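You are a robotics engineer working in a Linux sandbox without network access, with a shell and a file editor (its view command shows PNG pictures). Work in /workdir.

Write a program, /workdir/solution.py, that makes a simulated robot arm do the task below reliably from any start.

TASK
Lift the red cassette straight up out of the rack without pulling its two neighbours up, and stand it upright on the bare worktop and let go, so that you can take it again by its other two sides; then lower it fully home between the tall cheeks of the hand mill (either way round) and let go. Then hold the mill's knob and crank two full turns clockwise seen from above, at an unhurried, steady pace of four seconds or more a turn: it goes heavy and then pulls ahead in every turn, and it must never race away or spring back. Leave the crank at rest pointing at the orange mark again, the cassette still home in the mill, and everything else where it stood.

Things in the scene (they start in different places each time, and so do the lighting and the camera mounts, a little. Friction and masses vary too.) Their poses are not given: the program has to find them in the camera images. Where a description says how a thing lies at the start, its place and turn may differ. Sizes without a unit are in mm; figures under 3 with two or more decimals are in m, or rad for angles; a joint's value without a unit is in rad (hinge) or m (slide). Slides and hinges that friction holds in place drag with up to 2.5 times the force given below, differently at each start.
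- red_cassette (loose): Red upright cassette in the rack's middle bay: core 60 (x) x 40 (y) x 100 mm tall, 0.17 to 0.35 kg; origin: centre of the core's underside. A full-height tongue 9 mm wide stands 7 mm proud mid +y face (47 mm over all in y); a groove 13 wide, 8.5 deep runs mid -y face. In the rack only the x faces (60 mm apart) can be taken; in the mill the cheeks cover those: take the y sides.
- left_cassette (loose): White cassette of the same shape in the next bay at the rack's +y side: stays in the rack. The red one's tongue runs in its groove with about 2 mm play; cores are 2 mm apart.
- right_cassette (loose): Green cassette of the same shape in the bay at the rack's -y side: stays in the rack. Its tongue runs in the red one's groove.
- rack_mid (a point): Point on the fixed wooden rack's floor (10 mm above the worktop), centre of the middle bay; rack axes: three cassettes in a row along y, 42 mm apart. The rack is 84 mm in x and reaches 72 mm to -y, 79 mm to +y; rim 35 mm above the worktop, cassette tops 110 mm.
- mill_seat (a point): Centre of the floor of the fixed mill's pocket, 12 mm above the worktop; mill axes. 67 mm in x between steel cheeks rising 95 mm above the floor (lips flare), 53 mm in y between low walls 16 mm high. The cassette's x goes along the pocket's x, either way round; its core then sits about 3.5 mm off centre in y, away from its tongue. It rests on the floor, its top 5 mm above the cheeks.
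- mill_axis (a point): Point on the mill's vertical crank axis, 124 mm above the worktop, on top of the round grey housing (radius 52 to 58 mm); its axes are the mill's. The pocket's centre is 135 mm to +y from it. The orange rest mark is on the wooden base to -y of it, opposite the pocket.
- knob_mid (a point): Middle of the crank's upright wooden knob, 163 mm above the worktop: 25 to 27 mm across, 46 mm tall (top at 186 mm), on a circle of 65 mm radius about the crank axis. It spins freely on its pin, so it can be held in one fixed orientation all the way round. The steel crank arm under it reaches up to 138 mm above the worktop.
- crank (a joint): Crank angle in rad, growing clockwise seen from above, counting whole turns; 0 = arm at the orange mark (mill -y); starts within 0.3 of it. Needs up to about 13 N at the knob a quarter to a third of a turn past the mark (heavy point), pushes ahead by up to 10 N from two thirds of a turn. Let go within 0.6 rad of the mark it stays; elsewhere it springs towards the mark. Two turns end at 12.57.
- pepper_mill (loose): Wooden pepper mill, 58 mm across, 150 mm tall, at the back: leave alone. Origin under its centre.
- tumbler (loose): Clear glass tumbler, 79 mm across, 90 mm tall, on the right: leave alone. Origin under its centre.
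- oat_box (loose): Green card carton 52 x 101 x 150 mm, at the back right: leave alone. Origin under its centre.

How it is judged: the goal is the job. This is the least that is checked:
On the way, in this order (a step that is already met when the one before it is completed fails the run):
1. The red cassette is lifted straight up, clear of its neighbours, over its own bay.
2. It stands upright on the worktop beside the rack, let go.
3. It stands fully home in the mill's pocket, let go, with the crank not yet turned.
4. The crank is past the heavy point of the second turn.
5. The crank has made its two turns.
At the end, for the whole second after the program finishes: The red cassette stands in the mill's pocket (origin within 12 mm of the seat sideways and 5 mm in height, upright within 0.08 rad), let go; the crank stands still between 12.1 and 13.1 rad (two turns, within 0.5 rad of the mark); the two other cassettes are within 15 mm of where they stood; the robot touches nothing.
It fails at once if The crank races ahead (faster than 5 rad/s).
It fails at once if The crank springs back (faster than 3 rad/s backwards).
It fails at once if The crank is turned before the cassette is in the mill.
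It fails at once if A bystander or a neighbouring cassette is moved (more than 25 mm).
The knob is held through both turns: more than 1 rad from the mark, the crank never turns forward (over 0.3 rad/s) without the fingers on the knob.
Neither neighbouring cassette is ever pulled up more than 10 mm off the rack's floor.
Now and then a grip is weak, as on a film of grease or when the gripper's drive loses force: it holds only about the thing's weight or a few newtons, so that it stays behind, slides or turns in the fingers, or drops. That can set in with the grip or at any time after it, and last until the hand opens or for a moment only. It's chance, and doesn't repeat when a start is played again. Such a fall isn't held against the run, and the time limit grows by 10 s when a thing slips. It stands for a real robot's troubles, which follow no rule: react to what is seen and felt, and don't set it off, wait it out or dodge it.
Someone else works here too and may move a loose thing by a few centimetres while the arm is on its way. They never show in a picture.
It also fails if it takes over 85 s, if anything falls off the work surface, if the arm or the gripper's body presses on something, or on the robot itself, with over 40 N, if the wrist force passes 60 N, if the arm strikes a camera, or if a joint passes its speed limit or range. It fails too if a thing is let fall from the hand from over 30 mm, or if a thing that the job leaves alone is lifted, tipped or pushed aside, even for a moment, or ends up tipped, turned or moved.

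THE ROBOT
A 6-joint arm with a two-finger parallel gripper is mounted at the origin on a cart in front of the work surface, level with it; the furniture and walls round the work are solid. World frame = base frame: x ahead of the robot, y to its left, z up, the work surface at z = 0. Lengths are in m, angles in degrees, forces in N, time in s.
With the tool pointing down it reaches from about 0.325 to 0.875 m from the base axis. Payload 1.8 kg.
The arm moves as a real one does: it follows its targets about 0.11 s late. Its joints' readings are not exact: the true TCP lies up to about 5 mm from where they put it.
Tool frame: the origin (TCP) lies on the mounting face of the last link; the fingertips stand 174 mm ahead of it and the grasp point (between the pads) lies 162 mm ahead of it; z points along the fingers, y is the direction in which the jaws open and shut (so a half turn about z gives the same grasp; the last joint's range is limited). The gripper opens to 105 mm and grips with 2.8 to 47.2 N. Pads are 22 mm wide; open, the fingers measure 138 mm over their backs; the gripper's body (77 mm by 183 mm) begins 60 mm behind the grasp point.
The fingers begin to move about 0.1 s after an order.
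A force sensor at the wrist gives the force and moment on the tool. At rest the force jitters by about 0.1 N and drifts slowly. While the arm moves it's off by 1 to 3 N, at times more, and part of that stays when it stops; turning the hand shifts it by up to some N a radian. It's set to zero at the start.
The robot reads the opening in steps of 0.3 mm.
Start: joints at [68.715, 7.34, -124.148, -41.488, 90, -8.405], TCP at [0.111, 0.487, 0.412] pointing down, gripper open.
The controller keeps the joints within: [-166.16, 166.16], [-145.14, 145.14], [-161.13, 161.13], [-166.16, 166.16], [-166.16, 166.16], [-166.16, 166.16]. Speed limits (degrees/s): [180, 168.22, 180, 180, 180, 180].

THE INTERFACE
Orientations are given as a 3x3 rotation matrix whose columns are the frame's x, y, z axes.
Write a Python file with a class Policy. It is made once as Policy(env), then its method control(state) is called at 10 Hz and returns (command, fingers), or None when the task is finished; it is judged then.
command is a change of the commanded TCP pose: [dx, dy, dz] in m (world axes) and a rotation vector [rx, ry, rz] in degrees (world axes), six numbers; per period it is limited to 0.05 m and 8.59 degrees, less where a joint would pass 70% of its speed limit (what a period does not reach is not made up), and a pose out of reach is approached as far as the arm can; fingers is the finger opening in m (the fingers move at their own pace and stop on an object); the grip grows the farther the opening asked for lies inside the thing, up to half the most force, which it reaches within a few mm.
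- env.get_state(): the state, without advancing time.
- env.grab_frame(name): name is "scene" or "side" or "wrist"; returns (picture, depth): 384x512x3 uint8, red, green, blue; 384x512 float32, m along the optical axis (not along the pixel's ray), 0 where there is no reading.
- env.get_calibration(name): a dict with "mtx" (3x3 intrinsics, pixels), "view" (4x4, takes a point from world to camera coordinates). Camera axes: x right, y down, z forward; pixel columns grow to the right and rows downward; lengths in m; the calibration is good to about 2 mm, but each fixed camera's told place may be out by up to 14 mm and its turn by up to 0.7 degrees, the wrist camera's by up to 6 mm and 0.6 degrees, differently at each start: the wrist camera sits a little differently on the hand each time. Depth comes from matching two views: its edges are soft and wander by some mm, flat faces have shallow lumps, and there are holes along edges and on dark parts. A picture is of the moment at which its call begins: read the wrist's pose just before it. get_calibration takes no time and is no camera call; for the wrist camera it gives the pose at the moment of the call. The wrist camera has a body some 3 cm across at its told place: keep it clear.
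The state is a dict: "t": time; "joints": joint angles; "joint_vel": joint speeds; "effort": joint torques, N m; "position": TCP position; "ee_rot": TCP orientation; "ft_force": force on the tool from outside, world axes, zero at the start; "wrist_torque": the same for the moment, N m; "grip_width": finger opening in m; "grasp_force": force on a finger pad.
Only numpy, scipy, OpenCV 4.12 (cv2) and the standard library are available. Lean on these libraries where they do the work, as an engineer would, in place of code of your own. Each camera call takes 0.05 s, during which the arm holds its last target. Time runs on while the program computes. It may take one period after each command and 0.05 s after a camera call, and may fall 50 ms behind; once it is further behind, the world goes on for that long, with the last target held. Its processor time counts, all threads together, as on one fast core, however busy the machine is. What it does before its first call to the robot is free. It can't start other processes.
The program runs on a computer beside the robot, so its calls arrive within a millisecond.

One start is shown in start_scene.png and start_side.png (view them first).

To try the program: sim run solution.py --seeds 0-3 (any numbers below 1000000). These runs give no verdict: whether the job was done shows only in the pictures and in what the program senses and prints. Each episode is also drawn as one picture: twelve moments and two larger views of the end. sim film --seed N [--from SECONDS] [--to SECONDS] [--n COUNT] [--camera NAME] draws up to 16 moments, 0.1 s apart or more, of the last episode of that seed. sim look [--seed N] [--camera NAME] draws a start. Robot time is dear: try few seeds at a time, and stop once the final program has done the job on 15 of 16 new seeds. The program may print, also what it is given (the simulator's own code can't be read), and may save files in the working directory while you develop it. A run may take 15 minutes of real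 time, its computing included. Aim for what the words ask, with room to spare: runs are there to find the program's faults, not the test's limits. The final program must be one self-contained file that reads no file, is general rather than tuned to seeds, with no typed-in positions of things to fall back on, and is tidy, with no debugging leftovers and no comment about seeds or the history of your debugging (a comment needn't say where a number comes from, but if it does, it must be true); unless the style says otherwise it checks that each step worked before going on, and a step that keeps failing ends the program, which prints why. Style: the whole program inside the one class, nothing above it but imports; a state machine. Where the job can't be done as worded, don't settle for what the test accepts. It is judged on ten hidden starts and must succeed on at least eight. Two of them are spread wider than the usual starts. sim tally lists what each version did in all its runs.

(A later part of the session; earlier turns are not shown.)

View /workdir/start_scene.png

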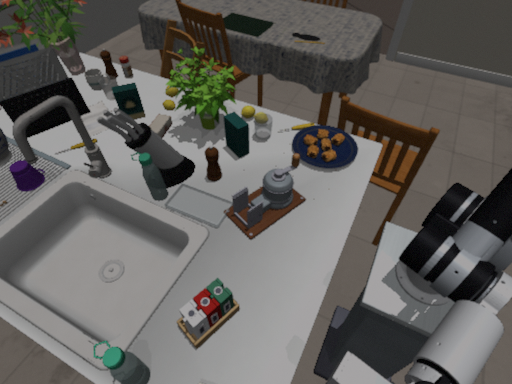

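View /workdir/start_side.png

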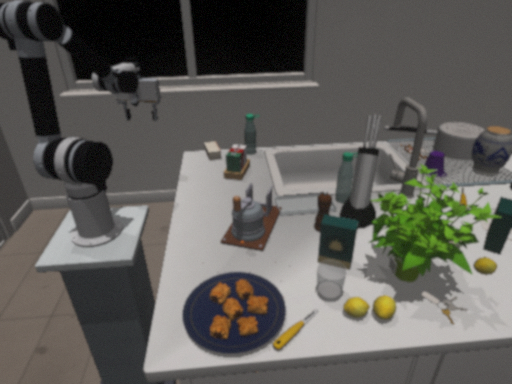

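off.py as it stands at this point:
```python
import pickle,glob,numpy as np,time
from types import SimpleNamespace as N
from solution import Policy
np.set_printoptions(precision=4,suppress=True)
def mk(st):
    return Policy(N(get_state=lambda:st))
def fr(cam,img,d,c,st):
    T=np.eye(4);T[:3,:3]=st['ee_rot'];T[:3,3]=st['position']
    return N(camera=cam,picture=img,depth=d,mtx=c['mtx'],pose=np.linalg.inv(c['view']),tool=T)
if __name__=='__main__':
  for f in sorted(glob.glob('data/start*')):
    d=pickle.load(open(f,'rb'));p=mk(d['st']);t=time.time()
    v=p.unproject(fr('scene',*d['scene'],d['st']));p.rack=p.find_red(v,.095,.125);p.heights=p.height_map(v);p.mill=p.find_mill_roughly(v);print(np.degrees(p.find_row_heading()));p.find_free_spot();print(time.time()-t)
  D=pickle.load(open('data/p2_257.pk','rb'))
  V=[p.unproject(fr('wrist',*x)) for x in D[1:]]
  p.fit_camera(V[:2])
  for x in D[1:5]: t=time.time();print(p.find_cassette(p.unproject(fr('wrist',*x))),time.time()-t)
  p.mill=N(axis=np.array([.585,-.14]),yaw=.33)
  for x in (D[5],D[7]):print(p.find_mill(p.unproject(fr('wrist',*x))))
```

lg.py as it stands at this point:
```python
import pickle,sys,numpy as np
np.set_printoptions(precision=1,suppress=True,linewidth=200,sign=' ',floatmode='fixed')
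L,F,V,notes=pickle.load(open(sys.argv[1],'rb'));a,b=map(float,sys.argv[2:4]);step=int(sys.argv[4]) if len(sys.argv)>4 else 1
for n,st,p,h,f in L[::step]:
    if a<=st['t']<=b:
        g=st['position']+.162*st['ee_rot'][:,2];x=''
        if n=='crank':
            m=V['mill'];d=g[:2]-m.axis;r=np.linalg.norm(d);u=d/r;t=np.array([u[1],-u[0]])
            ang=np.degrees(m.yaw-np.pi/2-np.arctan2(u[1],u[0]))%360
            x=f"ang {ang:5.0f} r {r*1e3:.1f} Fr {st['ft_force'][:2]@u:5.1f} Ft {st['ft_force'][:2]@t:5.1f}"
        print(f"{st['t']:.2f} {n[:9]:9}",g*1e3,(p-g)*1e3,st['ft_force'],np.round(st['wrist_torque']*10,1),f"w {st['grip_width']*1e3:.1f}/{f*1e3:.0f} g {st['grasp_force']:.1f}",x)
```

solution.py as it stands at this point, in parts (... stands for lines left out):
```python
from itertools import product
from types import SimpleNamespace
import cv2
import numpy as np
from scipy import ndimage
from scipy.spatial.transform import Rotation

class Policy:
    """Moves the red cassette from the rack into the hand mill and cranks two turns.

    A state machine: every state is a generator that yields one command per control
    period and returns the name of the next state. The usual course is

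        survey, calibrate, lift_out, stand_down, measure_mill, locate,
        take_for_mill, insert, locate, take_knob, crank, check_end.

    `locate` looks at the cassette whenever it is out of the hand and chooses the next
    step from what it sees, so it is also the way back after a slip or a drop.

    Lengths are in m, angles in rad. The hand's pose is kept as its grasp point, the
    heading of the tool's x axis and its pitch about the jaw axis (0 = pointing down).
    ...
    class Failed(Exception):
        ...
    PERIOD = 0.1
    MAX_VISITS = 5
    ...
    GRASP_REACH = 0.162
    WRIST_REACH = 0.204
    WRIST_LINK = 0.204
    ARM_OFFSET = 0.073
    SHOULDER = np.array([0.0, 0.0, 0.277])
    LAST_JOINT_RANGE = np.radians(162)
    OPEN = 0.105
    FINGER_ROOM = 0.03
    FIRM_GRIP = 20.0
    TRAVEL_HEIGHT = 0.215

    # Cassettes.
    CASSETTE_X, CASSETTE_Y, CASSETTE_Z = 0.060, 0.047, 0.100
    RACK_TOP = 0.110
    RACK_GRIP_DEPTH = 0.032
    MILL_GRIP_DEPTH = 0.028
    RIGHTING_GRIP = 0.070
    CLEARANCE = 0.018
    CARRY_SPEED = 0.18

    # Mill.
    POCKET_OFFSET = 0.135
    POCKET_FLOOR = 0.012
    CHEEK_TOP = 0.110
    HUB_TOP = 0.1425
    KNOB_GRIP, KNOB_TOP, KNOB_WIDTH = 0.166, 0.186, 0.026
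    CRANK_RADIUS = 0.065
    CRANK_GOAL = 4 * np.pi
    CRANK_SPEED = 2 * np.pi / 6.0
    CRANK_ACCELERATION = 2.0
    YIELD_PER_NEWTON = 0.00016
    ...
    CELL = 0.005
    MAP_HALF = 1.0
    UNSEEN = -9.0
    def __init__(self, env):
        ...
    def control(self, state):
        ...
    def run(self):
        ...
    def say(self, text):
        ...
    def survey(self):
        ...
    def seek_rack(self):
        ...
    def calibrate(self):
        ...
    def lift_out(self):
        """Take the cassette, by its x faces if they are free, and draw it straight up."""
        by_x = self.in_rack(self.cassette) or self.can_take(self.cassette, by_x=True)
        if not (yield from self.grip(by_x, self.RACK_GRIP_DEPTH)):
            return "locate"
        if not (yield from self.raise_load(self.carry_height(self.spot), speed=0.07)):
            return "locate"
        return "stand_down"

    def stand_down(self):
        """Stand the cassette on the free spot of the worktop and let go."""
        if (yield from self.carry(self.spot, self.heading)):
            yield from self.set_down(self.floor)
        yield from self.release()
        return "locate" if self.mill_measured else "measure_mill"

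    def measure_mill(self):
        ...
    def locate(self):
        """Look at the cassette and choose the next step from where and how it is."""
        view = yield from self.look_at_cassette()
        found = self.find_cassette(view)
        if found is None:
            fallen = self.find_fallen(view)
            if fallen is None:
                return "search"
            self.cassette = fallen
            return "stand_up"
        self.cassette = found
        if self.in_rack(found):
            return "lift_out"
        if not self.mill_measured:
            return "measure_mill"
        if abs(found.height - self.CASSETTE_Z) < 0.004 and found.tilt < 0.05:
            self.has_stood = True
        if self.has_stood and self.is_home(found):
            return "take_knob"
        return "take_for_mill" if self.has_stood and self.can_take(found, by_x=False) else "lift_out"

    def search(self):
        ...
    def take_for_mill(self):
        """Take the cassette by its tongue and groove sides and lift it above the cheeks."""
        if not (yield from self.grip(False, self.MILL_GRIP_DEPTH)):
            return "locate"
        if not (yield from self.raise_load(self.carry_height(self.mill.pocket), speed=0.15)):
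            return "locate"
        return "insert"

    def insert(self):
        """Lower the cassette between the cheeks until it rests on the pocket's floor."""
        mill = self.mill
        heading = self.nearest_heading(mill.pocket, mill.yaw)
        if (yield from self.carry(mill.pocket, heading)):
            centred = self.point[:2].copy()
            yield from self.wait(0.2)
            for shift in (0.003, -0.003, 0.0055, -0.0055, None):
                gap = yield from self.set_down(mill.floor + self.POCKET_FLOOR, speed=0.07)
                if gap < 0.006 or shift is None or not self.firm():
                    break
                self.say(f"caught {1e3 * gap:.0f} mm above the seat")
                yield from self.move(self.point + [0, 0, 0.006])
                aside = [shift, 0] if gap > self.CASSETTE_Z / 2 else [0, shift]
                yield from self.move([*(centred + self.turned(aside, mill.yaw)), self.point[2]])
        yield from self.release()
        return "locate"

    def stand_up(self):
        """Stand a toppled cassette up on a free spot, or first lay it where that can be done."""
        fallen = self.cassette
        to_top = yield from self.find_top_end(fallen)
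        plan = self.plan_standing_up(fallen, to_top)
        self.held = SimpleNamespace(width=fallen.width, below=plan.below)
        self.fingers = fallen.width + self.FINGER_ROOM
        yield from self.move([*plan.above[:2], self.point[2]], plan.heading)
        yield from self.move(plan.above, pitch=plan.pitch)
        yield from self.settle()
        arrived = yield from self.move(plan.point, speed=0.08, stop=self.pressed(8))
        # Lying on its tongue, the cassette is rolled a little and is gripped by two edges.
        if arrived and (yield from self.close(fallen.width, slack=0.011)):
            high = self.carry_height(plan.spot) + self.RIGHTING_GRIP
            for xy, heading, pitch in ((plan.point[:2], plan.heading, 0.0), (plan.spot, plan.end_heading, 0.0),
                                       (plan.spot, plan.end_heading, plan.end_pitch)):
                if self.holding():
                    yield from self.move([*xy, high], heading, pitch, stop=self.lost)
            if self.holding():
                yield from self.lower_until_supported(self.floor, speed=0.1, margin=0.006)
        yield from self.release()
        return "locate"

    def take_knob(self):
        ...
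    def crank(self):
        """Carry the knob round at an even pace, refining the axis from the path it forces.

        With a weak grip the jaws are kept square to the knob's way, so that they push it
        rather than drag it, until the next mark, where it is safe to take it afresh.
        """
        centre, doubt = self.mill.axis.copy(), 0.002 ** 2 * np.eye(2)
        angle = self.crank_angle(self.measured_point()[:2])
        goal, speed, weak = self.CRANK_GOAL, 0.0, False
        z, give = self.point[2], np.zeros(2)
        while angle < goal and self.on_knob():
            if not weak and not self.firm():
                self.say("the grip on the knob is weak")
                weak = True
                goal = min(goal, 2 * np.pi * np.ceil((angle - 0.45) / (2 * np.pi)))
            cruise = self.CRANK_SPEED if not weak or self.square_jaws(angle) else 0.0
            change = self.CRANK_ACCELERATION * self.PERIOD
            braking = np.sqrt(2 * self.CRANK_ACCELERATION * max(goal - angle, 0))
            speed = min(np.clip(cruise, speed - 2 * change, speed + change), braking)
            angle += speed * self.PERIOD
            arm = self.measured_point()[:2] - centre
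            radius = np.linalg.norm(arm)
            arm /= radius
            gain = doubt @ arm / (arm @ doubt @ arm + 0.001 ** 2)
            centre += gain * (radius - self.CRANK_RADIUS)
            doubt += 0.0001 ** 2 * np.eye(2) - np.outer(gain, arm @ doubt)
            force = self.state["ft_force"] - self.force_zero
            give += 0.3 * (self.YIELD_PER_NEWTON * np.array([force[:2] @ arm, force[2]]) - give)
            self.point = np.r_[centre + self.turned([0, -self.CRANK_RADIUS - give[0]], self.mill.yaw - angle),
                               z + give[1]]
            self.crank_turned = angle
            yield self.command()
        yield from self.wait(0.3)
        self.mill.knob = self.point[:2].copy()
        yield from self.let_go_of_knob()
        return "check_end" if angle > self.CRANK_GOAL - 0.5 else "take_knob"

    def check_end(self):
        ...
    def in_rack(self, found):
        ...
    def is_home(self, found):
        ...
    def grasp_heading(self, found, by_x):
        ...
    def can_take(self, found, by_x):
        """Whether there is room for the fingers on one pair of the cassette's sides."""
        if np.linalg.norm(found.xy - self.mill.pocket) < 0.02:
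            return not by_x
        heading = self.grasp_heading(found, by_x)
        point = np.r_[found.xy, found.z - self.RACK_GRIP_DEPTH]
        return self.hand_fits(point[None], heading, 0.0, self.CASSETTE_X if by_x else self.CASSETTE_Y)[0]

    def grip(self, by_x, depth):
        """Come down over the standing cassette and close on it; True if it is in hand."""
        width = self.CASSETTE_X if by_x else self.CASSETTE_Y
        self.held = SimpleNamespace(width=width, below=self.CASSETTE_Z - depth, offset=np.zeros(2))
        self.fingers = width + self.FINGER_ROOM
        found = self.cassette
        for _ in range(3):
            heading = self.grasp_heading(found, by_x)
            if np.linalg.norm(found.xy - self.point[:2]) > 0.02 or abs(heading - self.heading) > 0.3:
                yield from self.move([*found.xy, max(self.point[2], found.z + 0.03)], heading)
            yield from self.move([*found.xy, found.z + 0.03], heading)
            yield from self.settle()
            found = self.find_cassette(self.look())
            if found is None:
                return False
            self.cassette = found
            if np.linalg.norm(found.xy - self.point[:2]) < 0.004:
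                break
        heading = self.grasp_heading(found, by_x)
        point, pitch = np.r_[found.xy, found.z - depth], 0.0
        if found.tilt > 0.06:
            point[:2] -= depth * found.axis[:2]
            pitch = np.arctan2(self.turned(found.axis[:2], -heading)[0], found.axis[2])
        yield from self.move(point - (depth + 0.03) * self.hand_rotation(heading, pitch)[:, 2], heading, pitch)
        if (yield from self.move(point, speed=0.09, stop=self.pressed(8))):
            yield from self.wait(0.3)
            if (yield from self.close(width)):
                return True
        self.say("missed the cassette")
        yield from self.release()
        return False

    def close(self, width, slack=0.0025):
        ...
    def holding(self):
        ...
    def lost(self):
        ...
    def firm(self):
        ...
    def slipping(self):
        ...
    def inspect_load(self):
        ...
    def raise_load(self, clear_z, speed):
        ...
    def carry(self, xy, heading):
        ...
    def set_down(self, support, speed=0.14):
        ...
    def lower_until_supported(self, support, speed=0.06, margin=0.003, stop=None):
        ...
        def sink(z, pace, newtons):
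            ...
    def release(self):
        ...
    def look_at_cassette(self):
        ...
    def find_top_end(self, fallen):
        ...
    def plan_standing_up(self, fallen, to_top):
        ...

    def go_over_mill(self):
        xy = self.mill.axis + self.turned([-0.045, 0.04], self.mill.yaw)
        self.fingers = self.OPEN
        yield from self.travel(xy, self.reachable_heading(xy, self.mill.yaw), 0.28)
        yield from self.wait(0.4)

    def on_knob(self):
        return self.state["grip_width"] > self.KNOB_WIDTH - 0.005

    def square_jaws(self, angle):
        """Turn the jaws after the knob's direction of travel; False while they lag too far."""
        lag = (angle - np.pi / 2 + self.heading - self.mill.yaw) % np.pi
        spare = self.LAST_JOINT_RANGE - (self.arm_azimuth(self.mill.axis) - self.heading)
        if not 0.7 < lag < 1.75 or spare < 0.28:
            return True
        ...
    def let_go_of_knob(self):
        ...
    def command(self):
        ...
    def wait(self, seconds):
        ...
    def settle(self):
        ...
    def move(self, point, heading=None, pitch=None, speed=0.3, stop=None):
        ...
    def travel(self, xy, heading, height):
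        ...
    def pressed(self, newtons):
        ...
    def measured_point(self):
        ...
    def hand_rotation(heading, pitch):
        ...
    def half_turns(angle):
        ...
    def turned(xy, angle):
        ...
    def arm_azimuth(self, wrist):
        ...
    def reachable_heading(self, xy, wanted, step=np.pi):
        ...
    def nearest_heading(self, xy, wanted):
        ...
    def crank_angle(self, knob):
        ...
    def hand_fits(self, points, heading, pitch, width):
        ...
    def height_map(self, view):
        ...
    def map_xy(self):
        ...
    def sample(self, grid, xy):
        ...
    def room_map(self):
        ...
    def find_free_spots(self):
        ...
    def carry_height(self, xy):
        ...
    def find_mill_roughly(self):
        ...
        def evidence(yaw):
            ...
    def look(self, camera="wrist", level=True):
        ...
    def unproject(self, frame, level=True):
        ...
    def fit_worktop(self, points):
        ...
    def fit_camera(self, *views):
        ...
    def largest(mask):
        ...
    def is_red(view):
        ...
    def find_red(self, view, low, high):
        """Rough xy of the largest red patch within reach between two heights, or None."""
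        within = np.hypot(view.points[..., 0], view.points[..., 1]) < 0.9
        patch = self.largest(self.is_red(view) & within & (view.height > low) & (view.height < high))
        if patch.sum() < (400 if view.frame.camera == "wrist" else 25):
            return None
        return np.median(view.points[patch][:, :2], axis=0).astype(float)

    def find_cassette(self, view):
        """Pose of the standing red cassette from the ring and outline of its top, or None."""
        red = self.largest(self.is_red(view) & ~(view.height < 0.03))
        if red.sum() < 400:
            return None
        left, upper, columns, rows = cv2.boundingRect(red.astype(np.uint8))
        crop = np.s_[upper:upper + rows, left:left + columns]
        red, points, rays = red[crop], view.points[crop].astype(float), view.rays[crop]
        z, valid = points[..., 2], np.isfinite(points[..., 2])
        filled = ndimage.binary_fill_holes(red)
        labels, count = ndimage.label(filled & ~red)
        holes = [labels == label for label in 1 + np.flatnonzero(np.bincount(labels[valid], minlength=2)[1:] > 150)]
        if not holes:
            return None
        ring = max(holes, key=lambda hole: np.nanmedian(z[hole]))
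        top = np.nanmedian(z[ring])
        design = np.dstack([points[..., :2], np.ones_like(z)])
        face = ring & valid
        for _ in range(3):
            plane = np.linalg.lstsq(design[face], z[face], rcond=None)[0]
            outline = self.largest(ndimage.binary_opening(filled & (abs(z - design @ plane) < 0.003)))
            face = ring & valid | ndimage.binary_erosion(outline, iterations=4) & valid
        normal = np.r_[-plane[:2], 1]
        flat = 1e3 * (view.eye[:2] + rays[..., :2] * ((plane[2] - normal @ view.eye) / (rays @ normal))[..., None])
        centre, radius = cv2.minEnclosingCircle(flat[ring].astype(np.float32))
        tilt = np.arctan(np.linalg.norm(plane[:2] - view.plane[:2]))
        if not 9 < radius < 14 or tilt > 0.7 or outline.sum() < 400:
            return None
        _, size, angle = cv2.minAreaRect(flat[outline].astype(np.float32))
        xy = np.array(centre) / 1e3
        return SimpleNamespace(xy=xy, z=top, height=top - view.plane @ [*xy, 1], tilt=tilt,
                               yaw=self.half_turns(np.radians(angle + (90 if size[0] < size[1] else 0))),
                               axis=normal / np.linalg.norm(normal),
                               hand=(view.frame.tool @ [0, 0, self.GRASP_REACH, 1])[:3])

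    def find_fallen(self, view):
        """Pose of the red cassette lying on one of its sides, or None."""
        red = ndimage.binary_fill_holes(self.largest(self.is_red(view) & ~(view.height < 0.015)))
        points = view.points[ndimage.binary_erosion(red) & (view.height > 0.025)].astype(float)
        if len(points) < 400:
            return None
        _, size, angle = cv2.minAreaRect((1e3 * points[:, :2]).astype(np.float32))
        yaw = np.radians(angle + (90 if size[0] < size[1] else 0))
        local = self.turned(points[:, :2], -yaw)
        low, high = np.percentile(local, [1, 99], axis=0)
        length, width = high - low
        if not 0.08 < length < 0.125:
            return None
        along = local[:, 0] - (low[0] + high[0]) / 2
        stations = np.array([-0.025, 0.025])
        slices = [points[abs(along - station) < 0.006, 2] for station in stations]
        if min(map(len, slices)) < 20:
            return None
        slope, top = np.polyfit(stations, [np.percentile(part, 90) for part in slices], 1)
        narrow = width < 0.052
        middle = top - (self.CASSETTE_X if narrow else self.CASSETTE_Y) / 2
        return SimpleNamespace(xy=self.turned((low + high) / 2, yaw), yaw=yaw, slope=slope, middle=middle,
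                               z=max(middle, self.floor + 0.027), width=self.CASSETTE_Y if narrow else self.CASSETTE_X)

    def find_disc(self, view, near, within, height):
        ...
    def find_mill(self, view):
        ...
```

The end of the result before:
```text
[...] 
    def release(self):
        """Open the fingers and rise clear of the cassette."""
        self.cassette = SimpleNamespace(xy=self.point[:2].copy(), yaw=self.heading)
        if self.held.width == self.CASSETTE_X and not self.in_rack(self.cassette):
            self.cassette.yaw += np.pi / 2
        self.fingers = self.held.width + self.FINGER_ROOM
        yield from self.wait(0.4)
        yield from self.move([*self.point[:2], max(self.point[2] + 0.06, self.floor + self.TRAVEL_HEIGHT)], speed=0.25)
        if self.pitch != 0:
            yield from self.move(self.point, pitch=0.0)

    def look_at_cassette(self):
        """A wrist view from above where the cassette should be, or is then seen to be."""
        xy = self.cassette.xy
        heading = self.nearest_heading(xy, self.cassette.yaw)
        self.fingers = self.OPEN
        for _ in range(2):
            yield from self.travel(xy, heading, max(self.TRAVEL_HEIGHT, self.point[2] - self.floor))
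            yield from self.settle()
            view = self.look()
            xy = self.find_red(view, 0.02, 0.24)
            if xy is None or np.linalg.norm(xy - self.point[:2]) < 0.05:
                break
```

```bash
cd /workdir; python3 - <<'E'
import pickle,numpy as np,cv2
L,F,V,_=pickle.load(open('data/run_5871112978.pk','rb'))
ims=[f[2]['picture'] for f in F][-3:]
cv2.imwrite('a.png',np.hstack(ims)[...,::-1])
E
```

View /workdir/a.png

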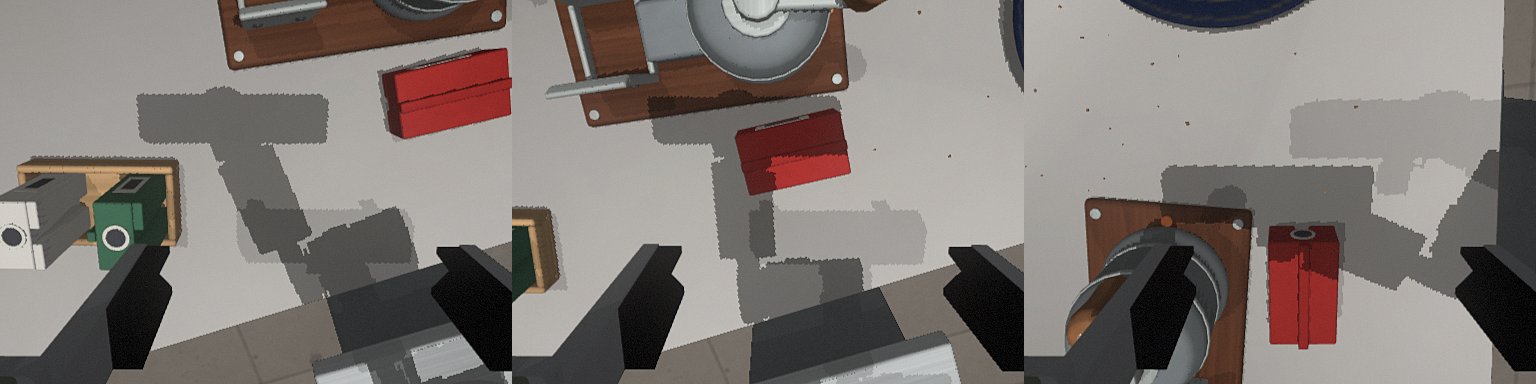

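```bash
cd /workdir; cat > t2.py <<'E'
from off import *
import cv2
seen=set();ims=[]
for fn in sorted(glob.glob('data/run*')):
    L,F,V,_=pickle.load(open(fn,'rb'));key=tuple(V['rack'].round(2))
    if key in seen: continue
    seen.add(key);p=mk(L[0][1]);p.floor=V['floor']
    lift=[l for l in L if l[0] in('lift_out','take_from_rack') and l[1]['grasp_force']>20][3:]
    f=np.array([l[1]['ft_force'] for l in lift]);f=f-np.median(f[-5:],0)
    out=[]
    for t,n,fr_,fix in F[1:]:
        p.camera_fix=fix
        if n in('locate','take_for_mill') and len(out)<2:
            c=p.find_cassette(p.unproject(N(**fr_)))
            if c: out.append((c.xy-V['spot'])*1e3)
    g=[x for x in F if x[1] in('lift_out','take_from_rack')][1];ims.append(g[2]['picture'][184:,130:430,::-1])
    print(key,'cam',g[3][:2,3]*1e3,'extra pull %.1f lat %.1f'%(-f[:,2].min(),np.linalg.norm(f[:,:2],axis=1).max()),np.round(out,0).tolist())
while len(ims)%5: ims.append(ims[0]*0)
cv2.imwrite('a.png',np.vstack([np.hstack(ims[i:i+5]) for i in range(0,len(ims),5)]))
E
python3 t2.py | sed 's/np.float64//g'
```

View /workdir/a.png

```text
((0.55), (0.35)) cam [ 3.0988 -3.1214] extra pull 1.1 lat 1.2 []
((0.49), (0.26)) cam [2.107  3.5943] extra pull 1.2 lat 1.1 []
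((0.55), (0.47)) cam [ 4.9932 -0.1412] extra pull 0.9 lat 1.1 [[0.0, -0.0], [0.0, 0.0]]
((0.54), (0.3)) cam [-0.3505 -0.9021] extra pull 1.1 lat 0.9 [[1.0, -0.0], [1.0, 0.0]]
((0.56), (0.32)) cam [-3.7882 -1.3175] extra pull 2.2 lat 1.3 [[1.0, 0.0], [1.0, 0.0]]
((0.57), (0.36)) cam [-1.0149 -0.456 ] extra pull 1.2 lat 1.0 [[0.0, 0.0], [0.0, 0.0]]
((0.45), (0.33)) cam [1.7517 2.8559] extra pull 0.9 lat 1.3 []
((0.43), (0.43)) cam [ 0.3564 -2.3726] extra pull 1.1 lat 0.6 [[-11.0, -13.0], [-11.0, -13.0]]
((0.4), (0.4)) cam [-0.2603  1.8918] extra pull 0.6 lat 0.7 [[-109.0, -38.0], [-109.0, -38.0]]
((0.44), (0.33)) cam [ 1.2059 -2.0961] extra pull 1.4 lat 1.0 [[81.0, 156.0], [81.0, 156.0]]
((0.55), (0.43)) cam [3.7997 2.9987] extra pull 1.6 lat 1.2 [[-22.0, 198.0], [1.0, -0.0]]
((0.42), (0.38)) cam [-1.7213 -0.3534] extra pull 0.8 lat 0.9 [[1.0, -0.0], [1.0, -0.0]]
((0.38), (0.33)) cam [ 4.9041 -0.3232] extra pull 0.9 lat 1.3 [[0.0, -0.0], [1.0, -0.0]]
((0.44), (0.3)) cam [ 1.4356 -2.1814] extra pull 0.9 lat 0.7 []
```

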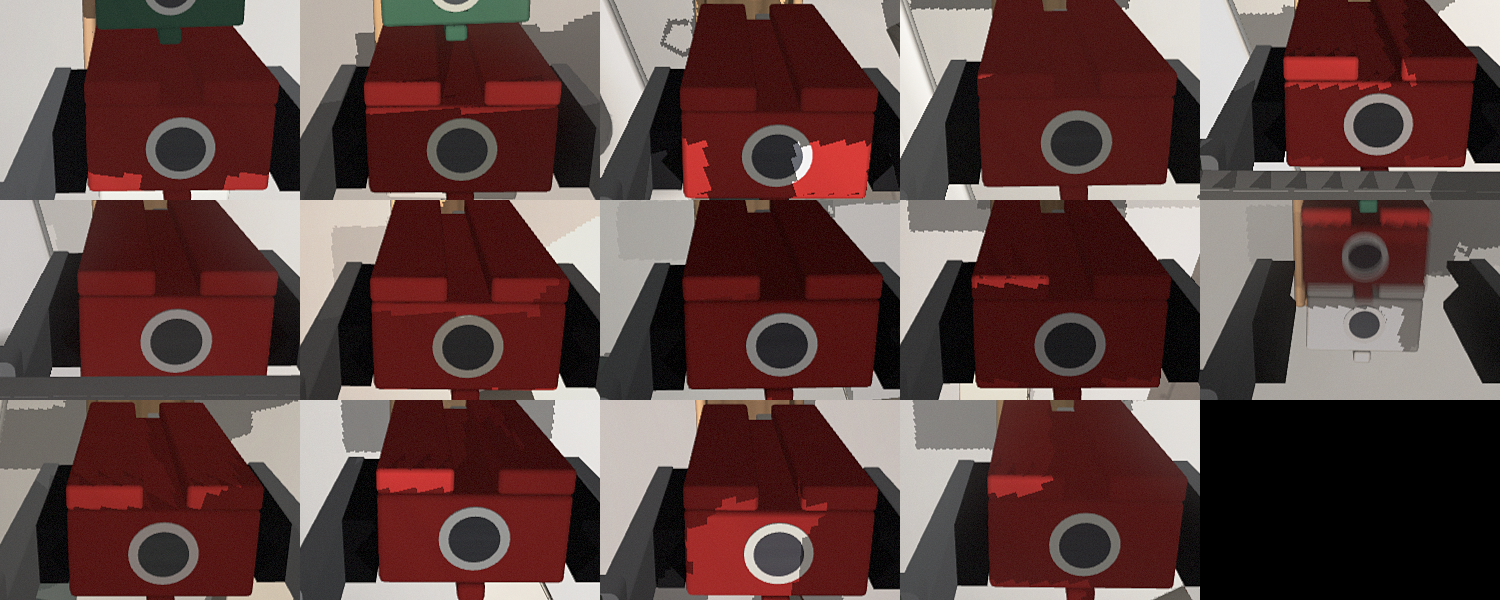

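```bash
cd /workdir; cp solution.py old.py; python3 - <<'E'
exec(open('ed.py').read())
block("    def find_cassette","    def find_fallen",'''    def find_cassette(self, view):
        """Pose of the standing red cassette from the ring and outline of its top, or None."""
        red = self.largest(self.is_red(view) & ~(view.height < 0.03))
        if red.sum() < 400:
            return None
        left, upper, columns, rows = cv2.boundingRect(red.astype(np.uint8))
        crop = np.s_[upper:upper + rows, left:left + columns]
        red, points, rays = red[crop].astype(np.uint8), view.points[crop].astype(float), view.rays[crop]
        # Gaps in the convex hull, not only closed holes: the hand can hide the ring's near side.
        hull = cv2.fillConvexPoly(red.copy(), cv2.convexHull(cv2.findNonZero(red)), 1)
        labels, _ = ndimage.label(ndimage.binary_opening(hull > red, iterations=2))
        sizes = np.bincount(labels[np.isfinite(points[..., 2])], minlength=2)[1:]
        for label in 1 + np.argsort(-sizes)[:(sizes > 150).sum()]:
            found = self.fit_top(view, points, rays, red > 0, labels == label)
            if found is not None:
                return found
        return None

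    def fit_top(self, view, points, rays, red, ring):
        """The cassette's pose if the patch `ring` is the ring on its top, else None."""
        z = points[..., 2]
        design = np.dstack([points[..., :2], np.ones_like(z)])
        face = ring & (abs(z - np.nanmedian(z[ring])) < 0.008)
        for _ in range(3):
            if face.sum() < 100:
                return None
            plane = np.linalg.lstsq(design[face], z[face], rcond=None)[0]
            level = abs(z - design @ plane) < 0.003
            outline = self.largest(ndimage.binary_opening((red | ring) & level))
            face = level & (ring | ndimage.binary_erosion(outline, iterations=4))
        normal = np.r_[-plane[:2], 1]
        flat = 1e3 * (view.eye[:2] + rays[..., :2] * ((plane[2] - normal @ view.eye) / (rays @ normal))[..., None])
        disc = flat[ring].astype(np.float32)
        centre, radius = cv2.minEnclosingCircle(disc)
        fullness = cv2.contourArea(cv2.convexHull(disc)) / (np.pi * radius ** 2)
        tilt = np.arctan(np.linalg.norm(plane[:2] - view.plane[:2]))
        if not 9.5 < radius < 13 or fullness < 0.6 or tilt > 0.7 or (outline & red).sum() < 1.5 * ring.sum():
            return None
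        _, size, angle = cv2.minAreaRect(flat[outline].astype(np.float32))
        xy = np.array(centre) / 1e3
        top = plane @ [*xy, 1]
        return SimpleNamespace(xy=xy, z=top, height=top - view.plane @ [*xy, 1], tilt=tilt,
                               yaw=self.half_turns(np.radians(angle + (90 if size[0] < size[1] else 0))),
                               axis=normal / np.linalg.norm(normal),
                               hand=(view.frame.tool @ [0, 0, self.GRASP_REACH, 1])[:3])

''')
rep("    RACK_GRIP_DEPTH = 0.032\n    MILL_GRIP_DEPTH = 0.028\n","    GRIP_DEPTH = 0.028\n")
rep("self.grip(by_x, self.RACK_GRIP_DEPTH)","self.grip(by_x)")
rep("self.grip(False, self.MILL_GRIP_DEPTH)","self.grip(by_x=False)")
rep("self.RACK_GRIP_DEPTH","self.GRIP_DEPTH")
rep("def grip(self, by_x, depth):","def grip(self, by_x):")
rep("        width = self.CASSETTE_X if by_x else self.CASSETTE_Y\n        self.held","        width, depth = self.CASSETTE_X if by_x else self.CASSETTE_Y, self.GRIP_DEPTH\n        self.held")
block("        yield from self.move(point - (depth + 0.03)","        self.say(\"missed",'''        ahead = self.hand_rotation(heading, pitch)[:, 2]
        yield from self.move(point - (depth + 0.025) * ahead, heading, pitch)
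        touch = self.pressed(6)
        if ((yield from self.move(point - (depth + 0.004) * ahead, speed=0.04, stop=touch))
                and (yield from self.move(point, speed=0.09, stop=touch))):
            yield from self.wait(0.3)
            if (yield from self.close(width)):
                return True
''')
rep('''            arm = self.measured_point()[:2] - centre
''','''            # Kalman update of the centre: the hand is always one crank radius from it.
            arm = self.measured_point()[:2] - centre
''')
rep('''            force = self.state["ft_force"] - self.force_zero
''','''            # Give way to the forces that do not turn the crank: along its arm and its axis.
            force = self.state["ft_force"] - self.force_zero
''')
rep('''            yield from self.release()
        return False
''','''XX''',0)
rep('''    def on_knob(self):
        return self.state["grip_width"] > self.KNOB_WIDTH - 0.005

''','')
rep("self.on_knob()","self.holding()")
save()
E
cat > t3.py <<'E'
from off import *
import old,cv2
seen=set();dm=np.zeros(5);n=0;do=np.zeros(3)
for fn in sorted(glob.glob('data/run*')):
    L,F,V,_=pickle.load(open(fn,'rb'));p=mk(L[0][1]);o=old.Policy(N(get_state=lambda:L[0][1]));p.floor=V['floor']
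    for t,nm,f,fix in F[1:]:
        if f['camera']!='wrist' or nm in('measure_mill','take_knob'): continue
        p.camera_fix=fix;v=p.unproject(N(**f));a,b=p.find_cassette(v),o.find_cassette(v);n+=1
        if (a is None)!=(b is None): print(fn,t,nm,'new',a is not None)
        elif a:
            d=np.array([*abs(a.xy-b.xy)*1e3,abs(a.z-b.z)*1e3,np.degrees(abs(p.half_turns(a.yaw-b.yaw))),abs(a.tilt-b.tilt)*100]);dm=np.maximum(dm,d)
            if a.z-a.hand[2]>.02:
                g=dict(f);g['picture']=f['picture'].copy();g['depth']=f['depth'].copy();g['picture'][345:]=80;g['depth'][345:]=.09
                c=p.find_cassette(p.unproject(N(**g)))
                if c is None: print('occluded: lost',fn,t,nm)
                else: do=np.maximum(do,[np.linalg.norm(c.xy-a.xy)*1e3,abs(c.z-a.z)*1e3,c.tilt*100])
print(n,dm,do)
E
python3 t3.py; python3 lg.py data/run_4630765391.pk 7.2 10 | cut -c1-125
```

```text
occluded: lost data/run_4624579189.pk 11.15 stand_down
occluded: lost data/run_4773928105.pk 9.9 lift_out
occluded: lost data/run_4773928105.pk 11.15 stand_down
occluded: lost data/run_4923969806.pk 9.9 lift_out
occluded: lost data/run_4923969806.pk 11.15 stand_down
occluded: lost data/run_5789222836.pk 9.8 lift_out
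occluded: lost data/run_5789222836.pk 11.35 stand_down
334 [0.1835 0.3251 0.7823 0.0359 0.2238] [0.5074 0.3519 3.6801]
7.20 lift_out  [ 566.1  356.2   78.9] [ 0.2  0.6 -0.3] [ 0.7  0.3 -0.1] [-0.1 -0.2 -0.1] w 90.1/90 g 0.0 
7.30 lift_out  [ 566.3  356.3   79.1] [-0.0  0.6 -0.5] [ 0.9  0.4  0.2] [-0.2 -0.2 -0.2] w 90.1/90 g 0.0 
7.40 lift_out  [ 566.2  356.3   79.1] [-0.0  0.5 -0.5] [ 0.9  0.4  0.1] [-0.1 -0.2 -0.1] w 90.1/90 g 0.0 
7.50 lift_out  [ 566.3  356.3   79.1] [-0.0  0.5 -0.5] [ 0.8  0.5  0.1] [-0.2 -0.3 -0.1] w 90.1/48 g 0.0 
7.60 lift_out  [ 566.3  356.3   79.1] [-0.0  0.6 -0.5] [ 0.9  0.4  0.0] [-0.2 -0.1 -0.1] w 78.3/48 g 0.0 
7.70 lift_out  [ 566.3  356.3   79.1] [-0.1  0.6 -0.5] [ 1.4  1.2 -0.6] [ 0.4 -2.3 -0.2] w 59.9/48 g 3.6 
7.80 lift_out  [ 566.3  356.3   79.1] [-0.0  0.5 -0.5] [ 0.7  0.5  0.1] [-0.2 -0.5 -0.1] w 59.9/48 g 23.6 
7.90 lift_out  [ 566.3  356.3   79.1] [-0.0  0.5  0.5] [ 0.8  0.5  0.0] [-0.2 -0.4 -0.1] w 59.9/48 g 23.6 
8.00 lift_out  [ 566.2  356.3   79.1] [-0.0  0.5  3.8] [ 0.7  0.4  0.0] [-0.2 -0.5 -0.2] w 59.9/48 g 23.6 
8.10 lift_out  [ 566.1  356.2   80.1] [ 0.1  0.6  8.5] [ 0.9  0.2 -3.2] [ 0.0 -0.6 -0.1] w 59.9/48 g 23.6 
8.20 lift_out  [ 565.5  355.9   85.3] [  0.8   0.9  10.1] [ 0.8 -0.2 -3.4] [-0.3 -0.2 -0.1] w 59.9/48 g 23.6 
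8.30 lift_out  [ 565.5  356.0   93.9] [ 0.7  0.9  8.2] [ 0.9  1.0 -2.2] [-0.1 -0.2 -0.1] w 59.9/48 g 23.6 
8.40 lift_out  [ 565.2  355.8  101.6] [ 1.0  1.0  7.1] [ 0.0  0.6 -2.9] [-0.1 -0.3 -0.1] w 59.9/48 g 23.6 
8.50 lift_out  [ 564.4  355.4  107.8] [ 1.8  1.4  7.6] [-0.3  0.5 -2.9] [-0.1 -0.3 -0.1] w 59.9/48 g 23.6 
8.60 lift_out  [ 563.9  355.2  113.8] [ 2.3  1.7  8.4] [ 0.1 -0.0 -3.5] [-0.1 -0.0  0.1] w 59.9/48 g 23.6 
8.70 lift_out  [ 564.9  355.6  121.2] [ 1.3  1.2  7.6] [ 0.8  0.5 -2.9] [-0.0 -0.2 -0.1] w 59.9/48 g 23.6 
8.80 lift_out  [ 565.6  356.0  128.7] [ 0.7  0.9  6.9] [ 1.2  0.6 -2.6] [ 0.0 -0.2 -0.1] w 59.9/48 g 23.6 
8.90 lift_out  [ 565.9  356.1  135.7] [ 0.3  0.7  6.5] [ 1.0  1.1 -2.7] [-0.1 -0.3 -0.1] w 59.9/48 g 23.6 
9.00 lift_out  [ 566.1  356.2  142.6] [ 0.1  0.6  6.3] [ 0.9  0.4 -3.1] [-0.1 -0.1 -0.1] w 59.9/48 g 23.6 
9.10 lift_out  [ 566.2  356.3  149.4] [ 0.0  0.6  6.2] [ 0.9  0.2 -2.1] [-0.2 -0.1 -0.1] w 59.9/48 g 23.6 
9.20 lift_out  [ 566.3  356.3  156.2] [-0.1  0.5  6.1] [ 0.3  0.8 -2.3] [-0.1 -0.2 -0.1] w 59.9/48 g 23.6 
9.30 lift_out  [ 566.3  356.3  162.9] [-0.1  0.5  6.1] [ 1.0  0.5 -2.8] [-0.2 -0.2 -0.1] w 59.9/48 g 23.6 
9.40 lift_out  [ 566.3  356.4  169.7] [-0.1  0.5  6.1] [ 0.4  0.7 -2.8] [-0.1 -0.1 -0.2] w 59.9/48 g 23.6 
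9.50 lift_out  [ 566.3  356.4  176.4] [-0.1  0.5  6.0] [ 0.7  0.2 -2.8] [-0.1 -0.1 -0.1] w 59.9/48 g 23.6 
9.60 lift_out  [ 566.3  356.3  183.1] [-0.1  0.5  6.1] [ 0.6  0.5 -2.6] [-0.1 -0.2 -0.1] w 59.9/48 g 23.6 
9.70 lift_out  [ 566.4  356.4  189.7] [-0.2  0.5  5.2] [ 0.4  0.2 -2.3] [-0.1 -0.2 -0.2] w 59.9/48 g 23.6 
9.80 lift_out  [ 566.5  356.4  195.7] [-0.3  0.4  2.5] [ 0.9 -0.2 -2.1] [-0.2 -0.2 -0.1] w 59.9/48 g 23.6 
9.90 lift_out  [ 566.6  356.5  199.5] [-0.4  0.4 -0.3] [-0.1  0.2 -2.3] [ 0.0 -0.1 -0.1] w 59.9/48 g 23.6 
10.00 lift_out  [ 566.5  356.4  200.4] [-0.3  0.4 -1.3] [ 0.5  0.3 -2.5] [-0.1 -0.1 -0.1] w 59.9/48 g 23.6
```

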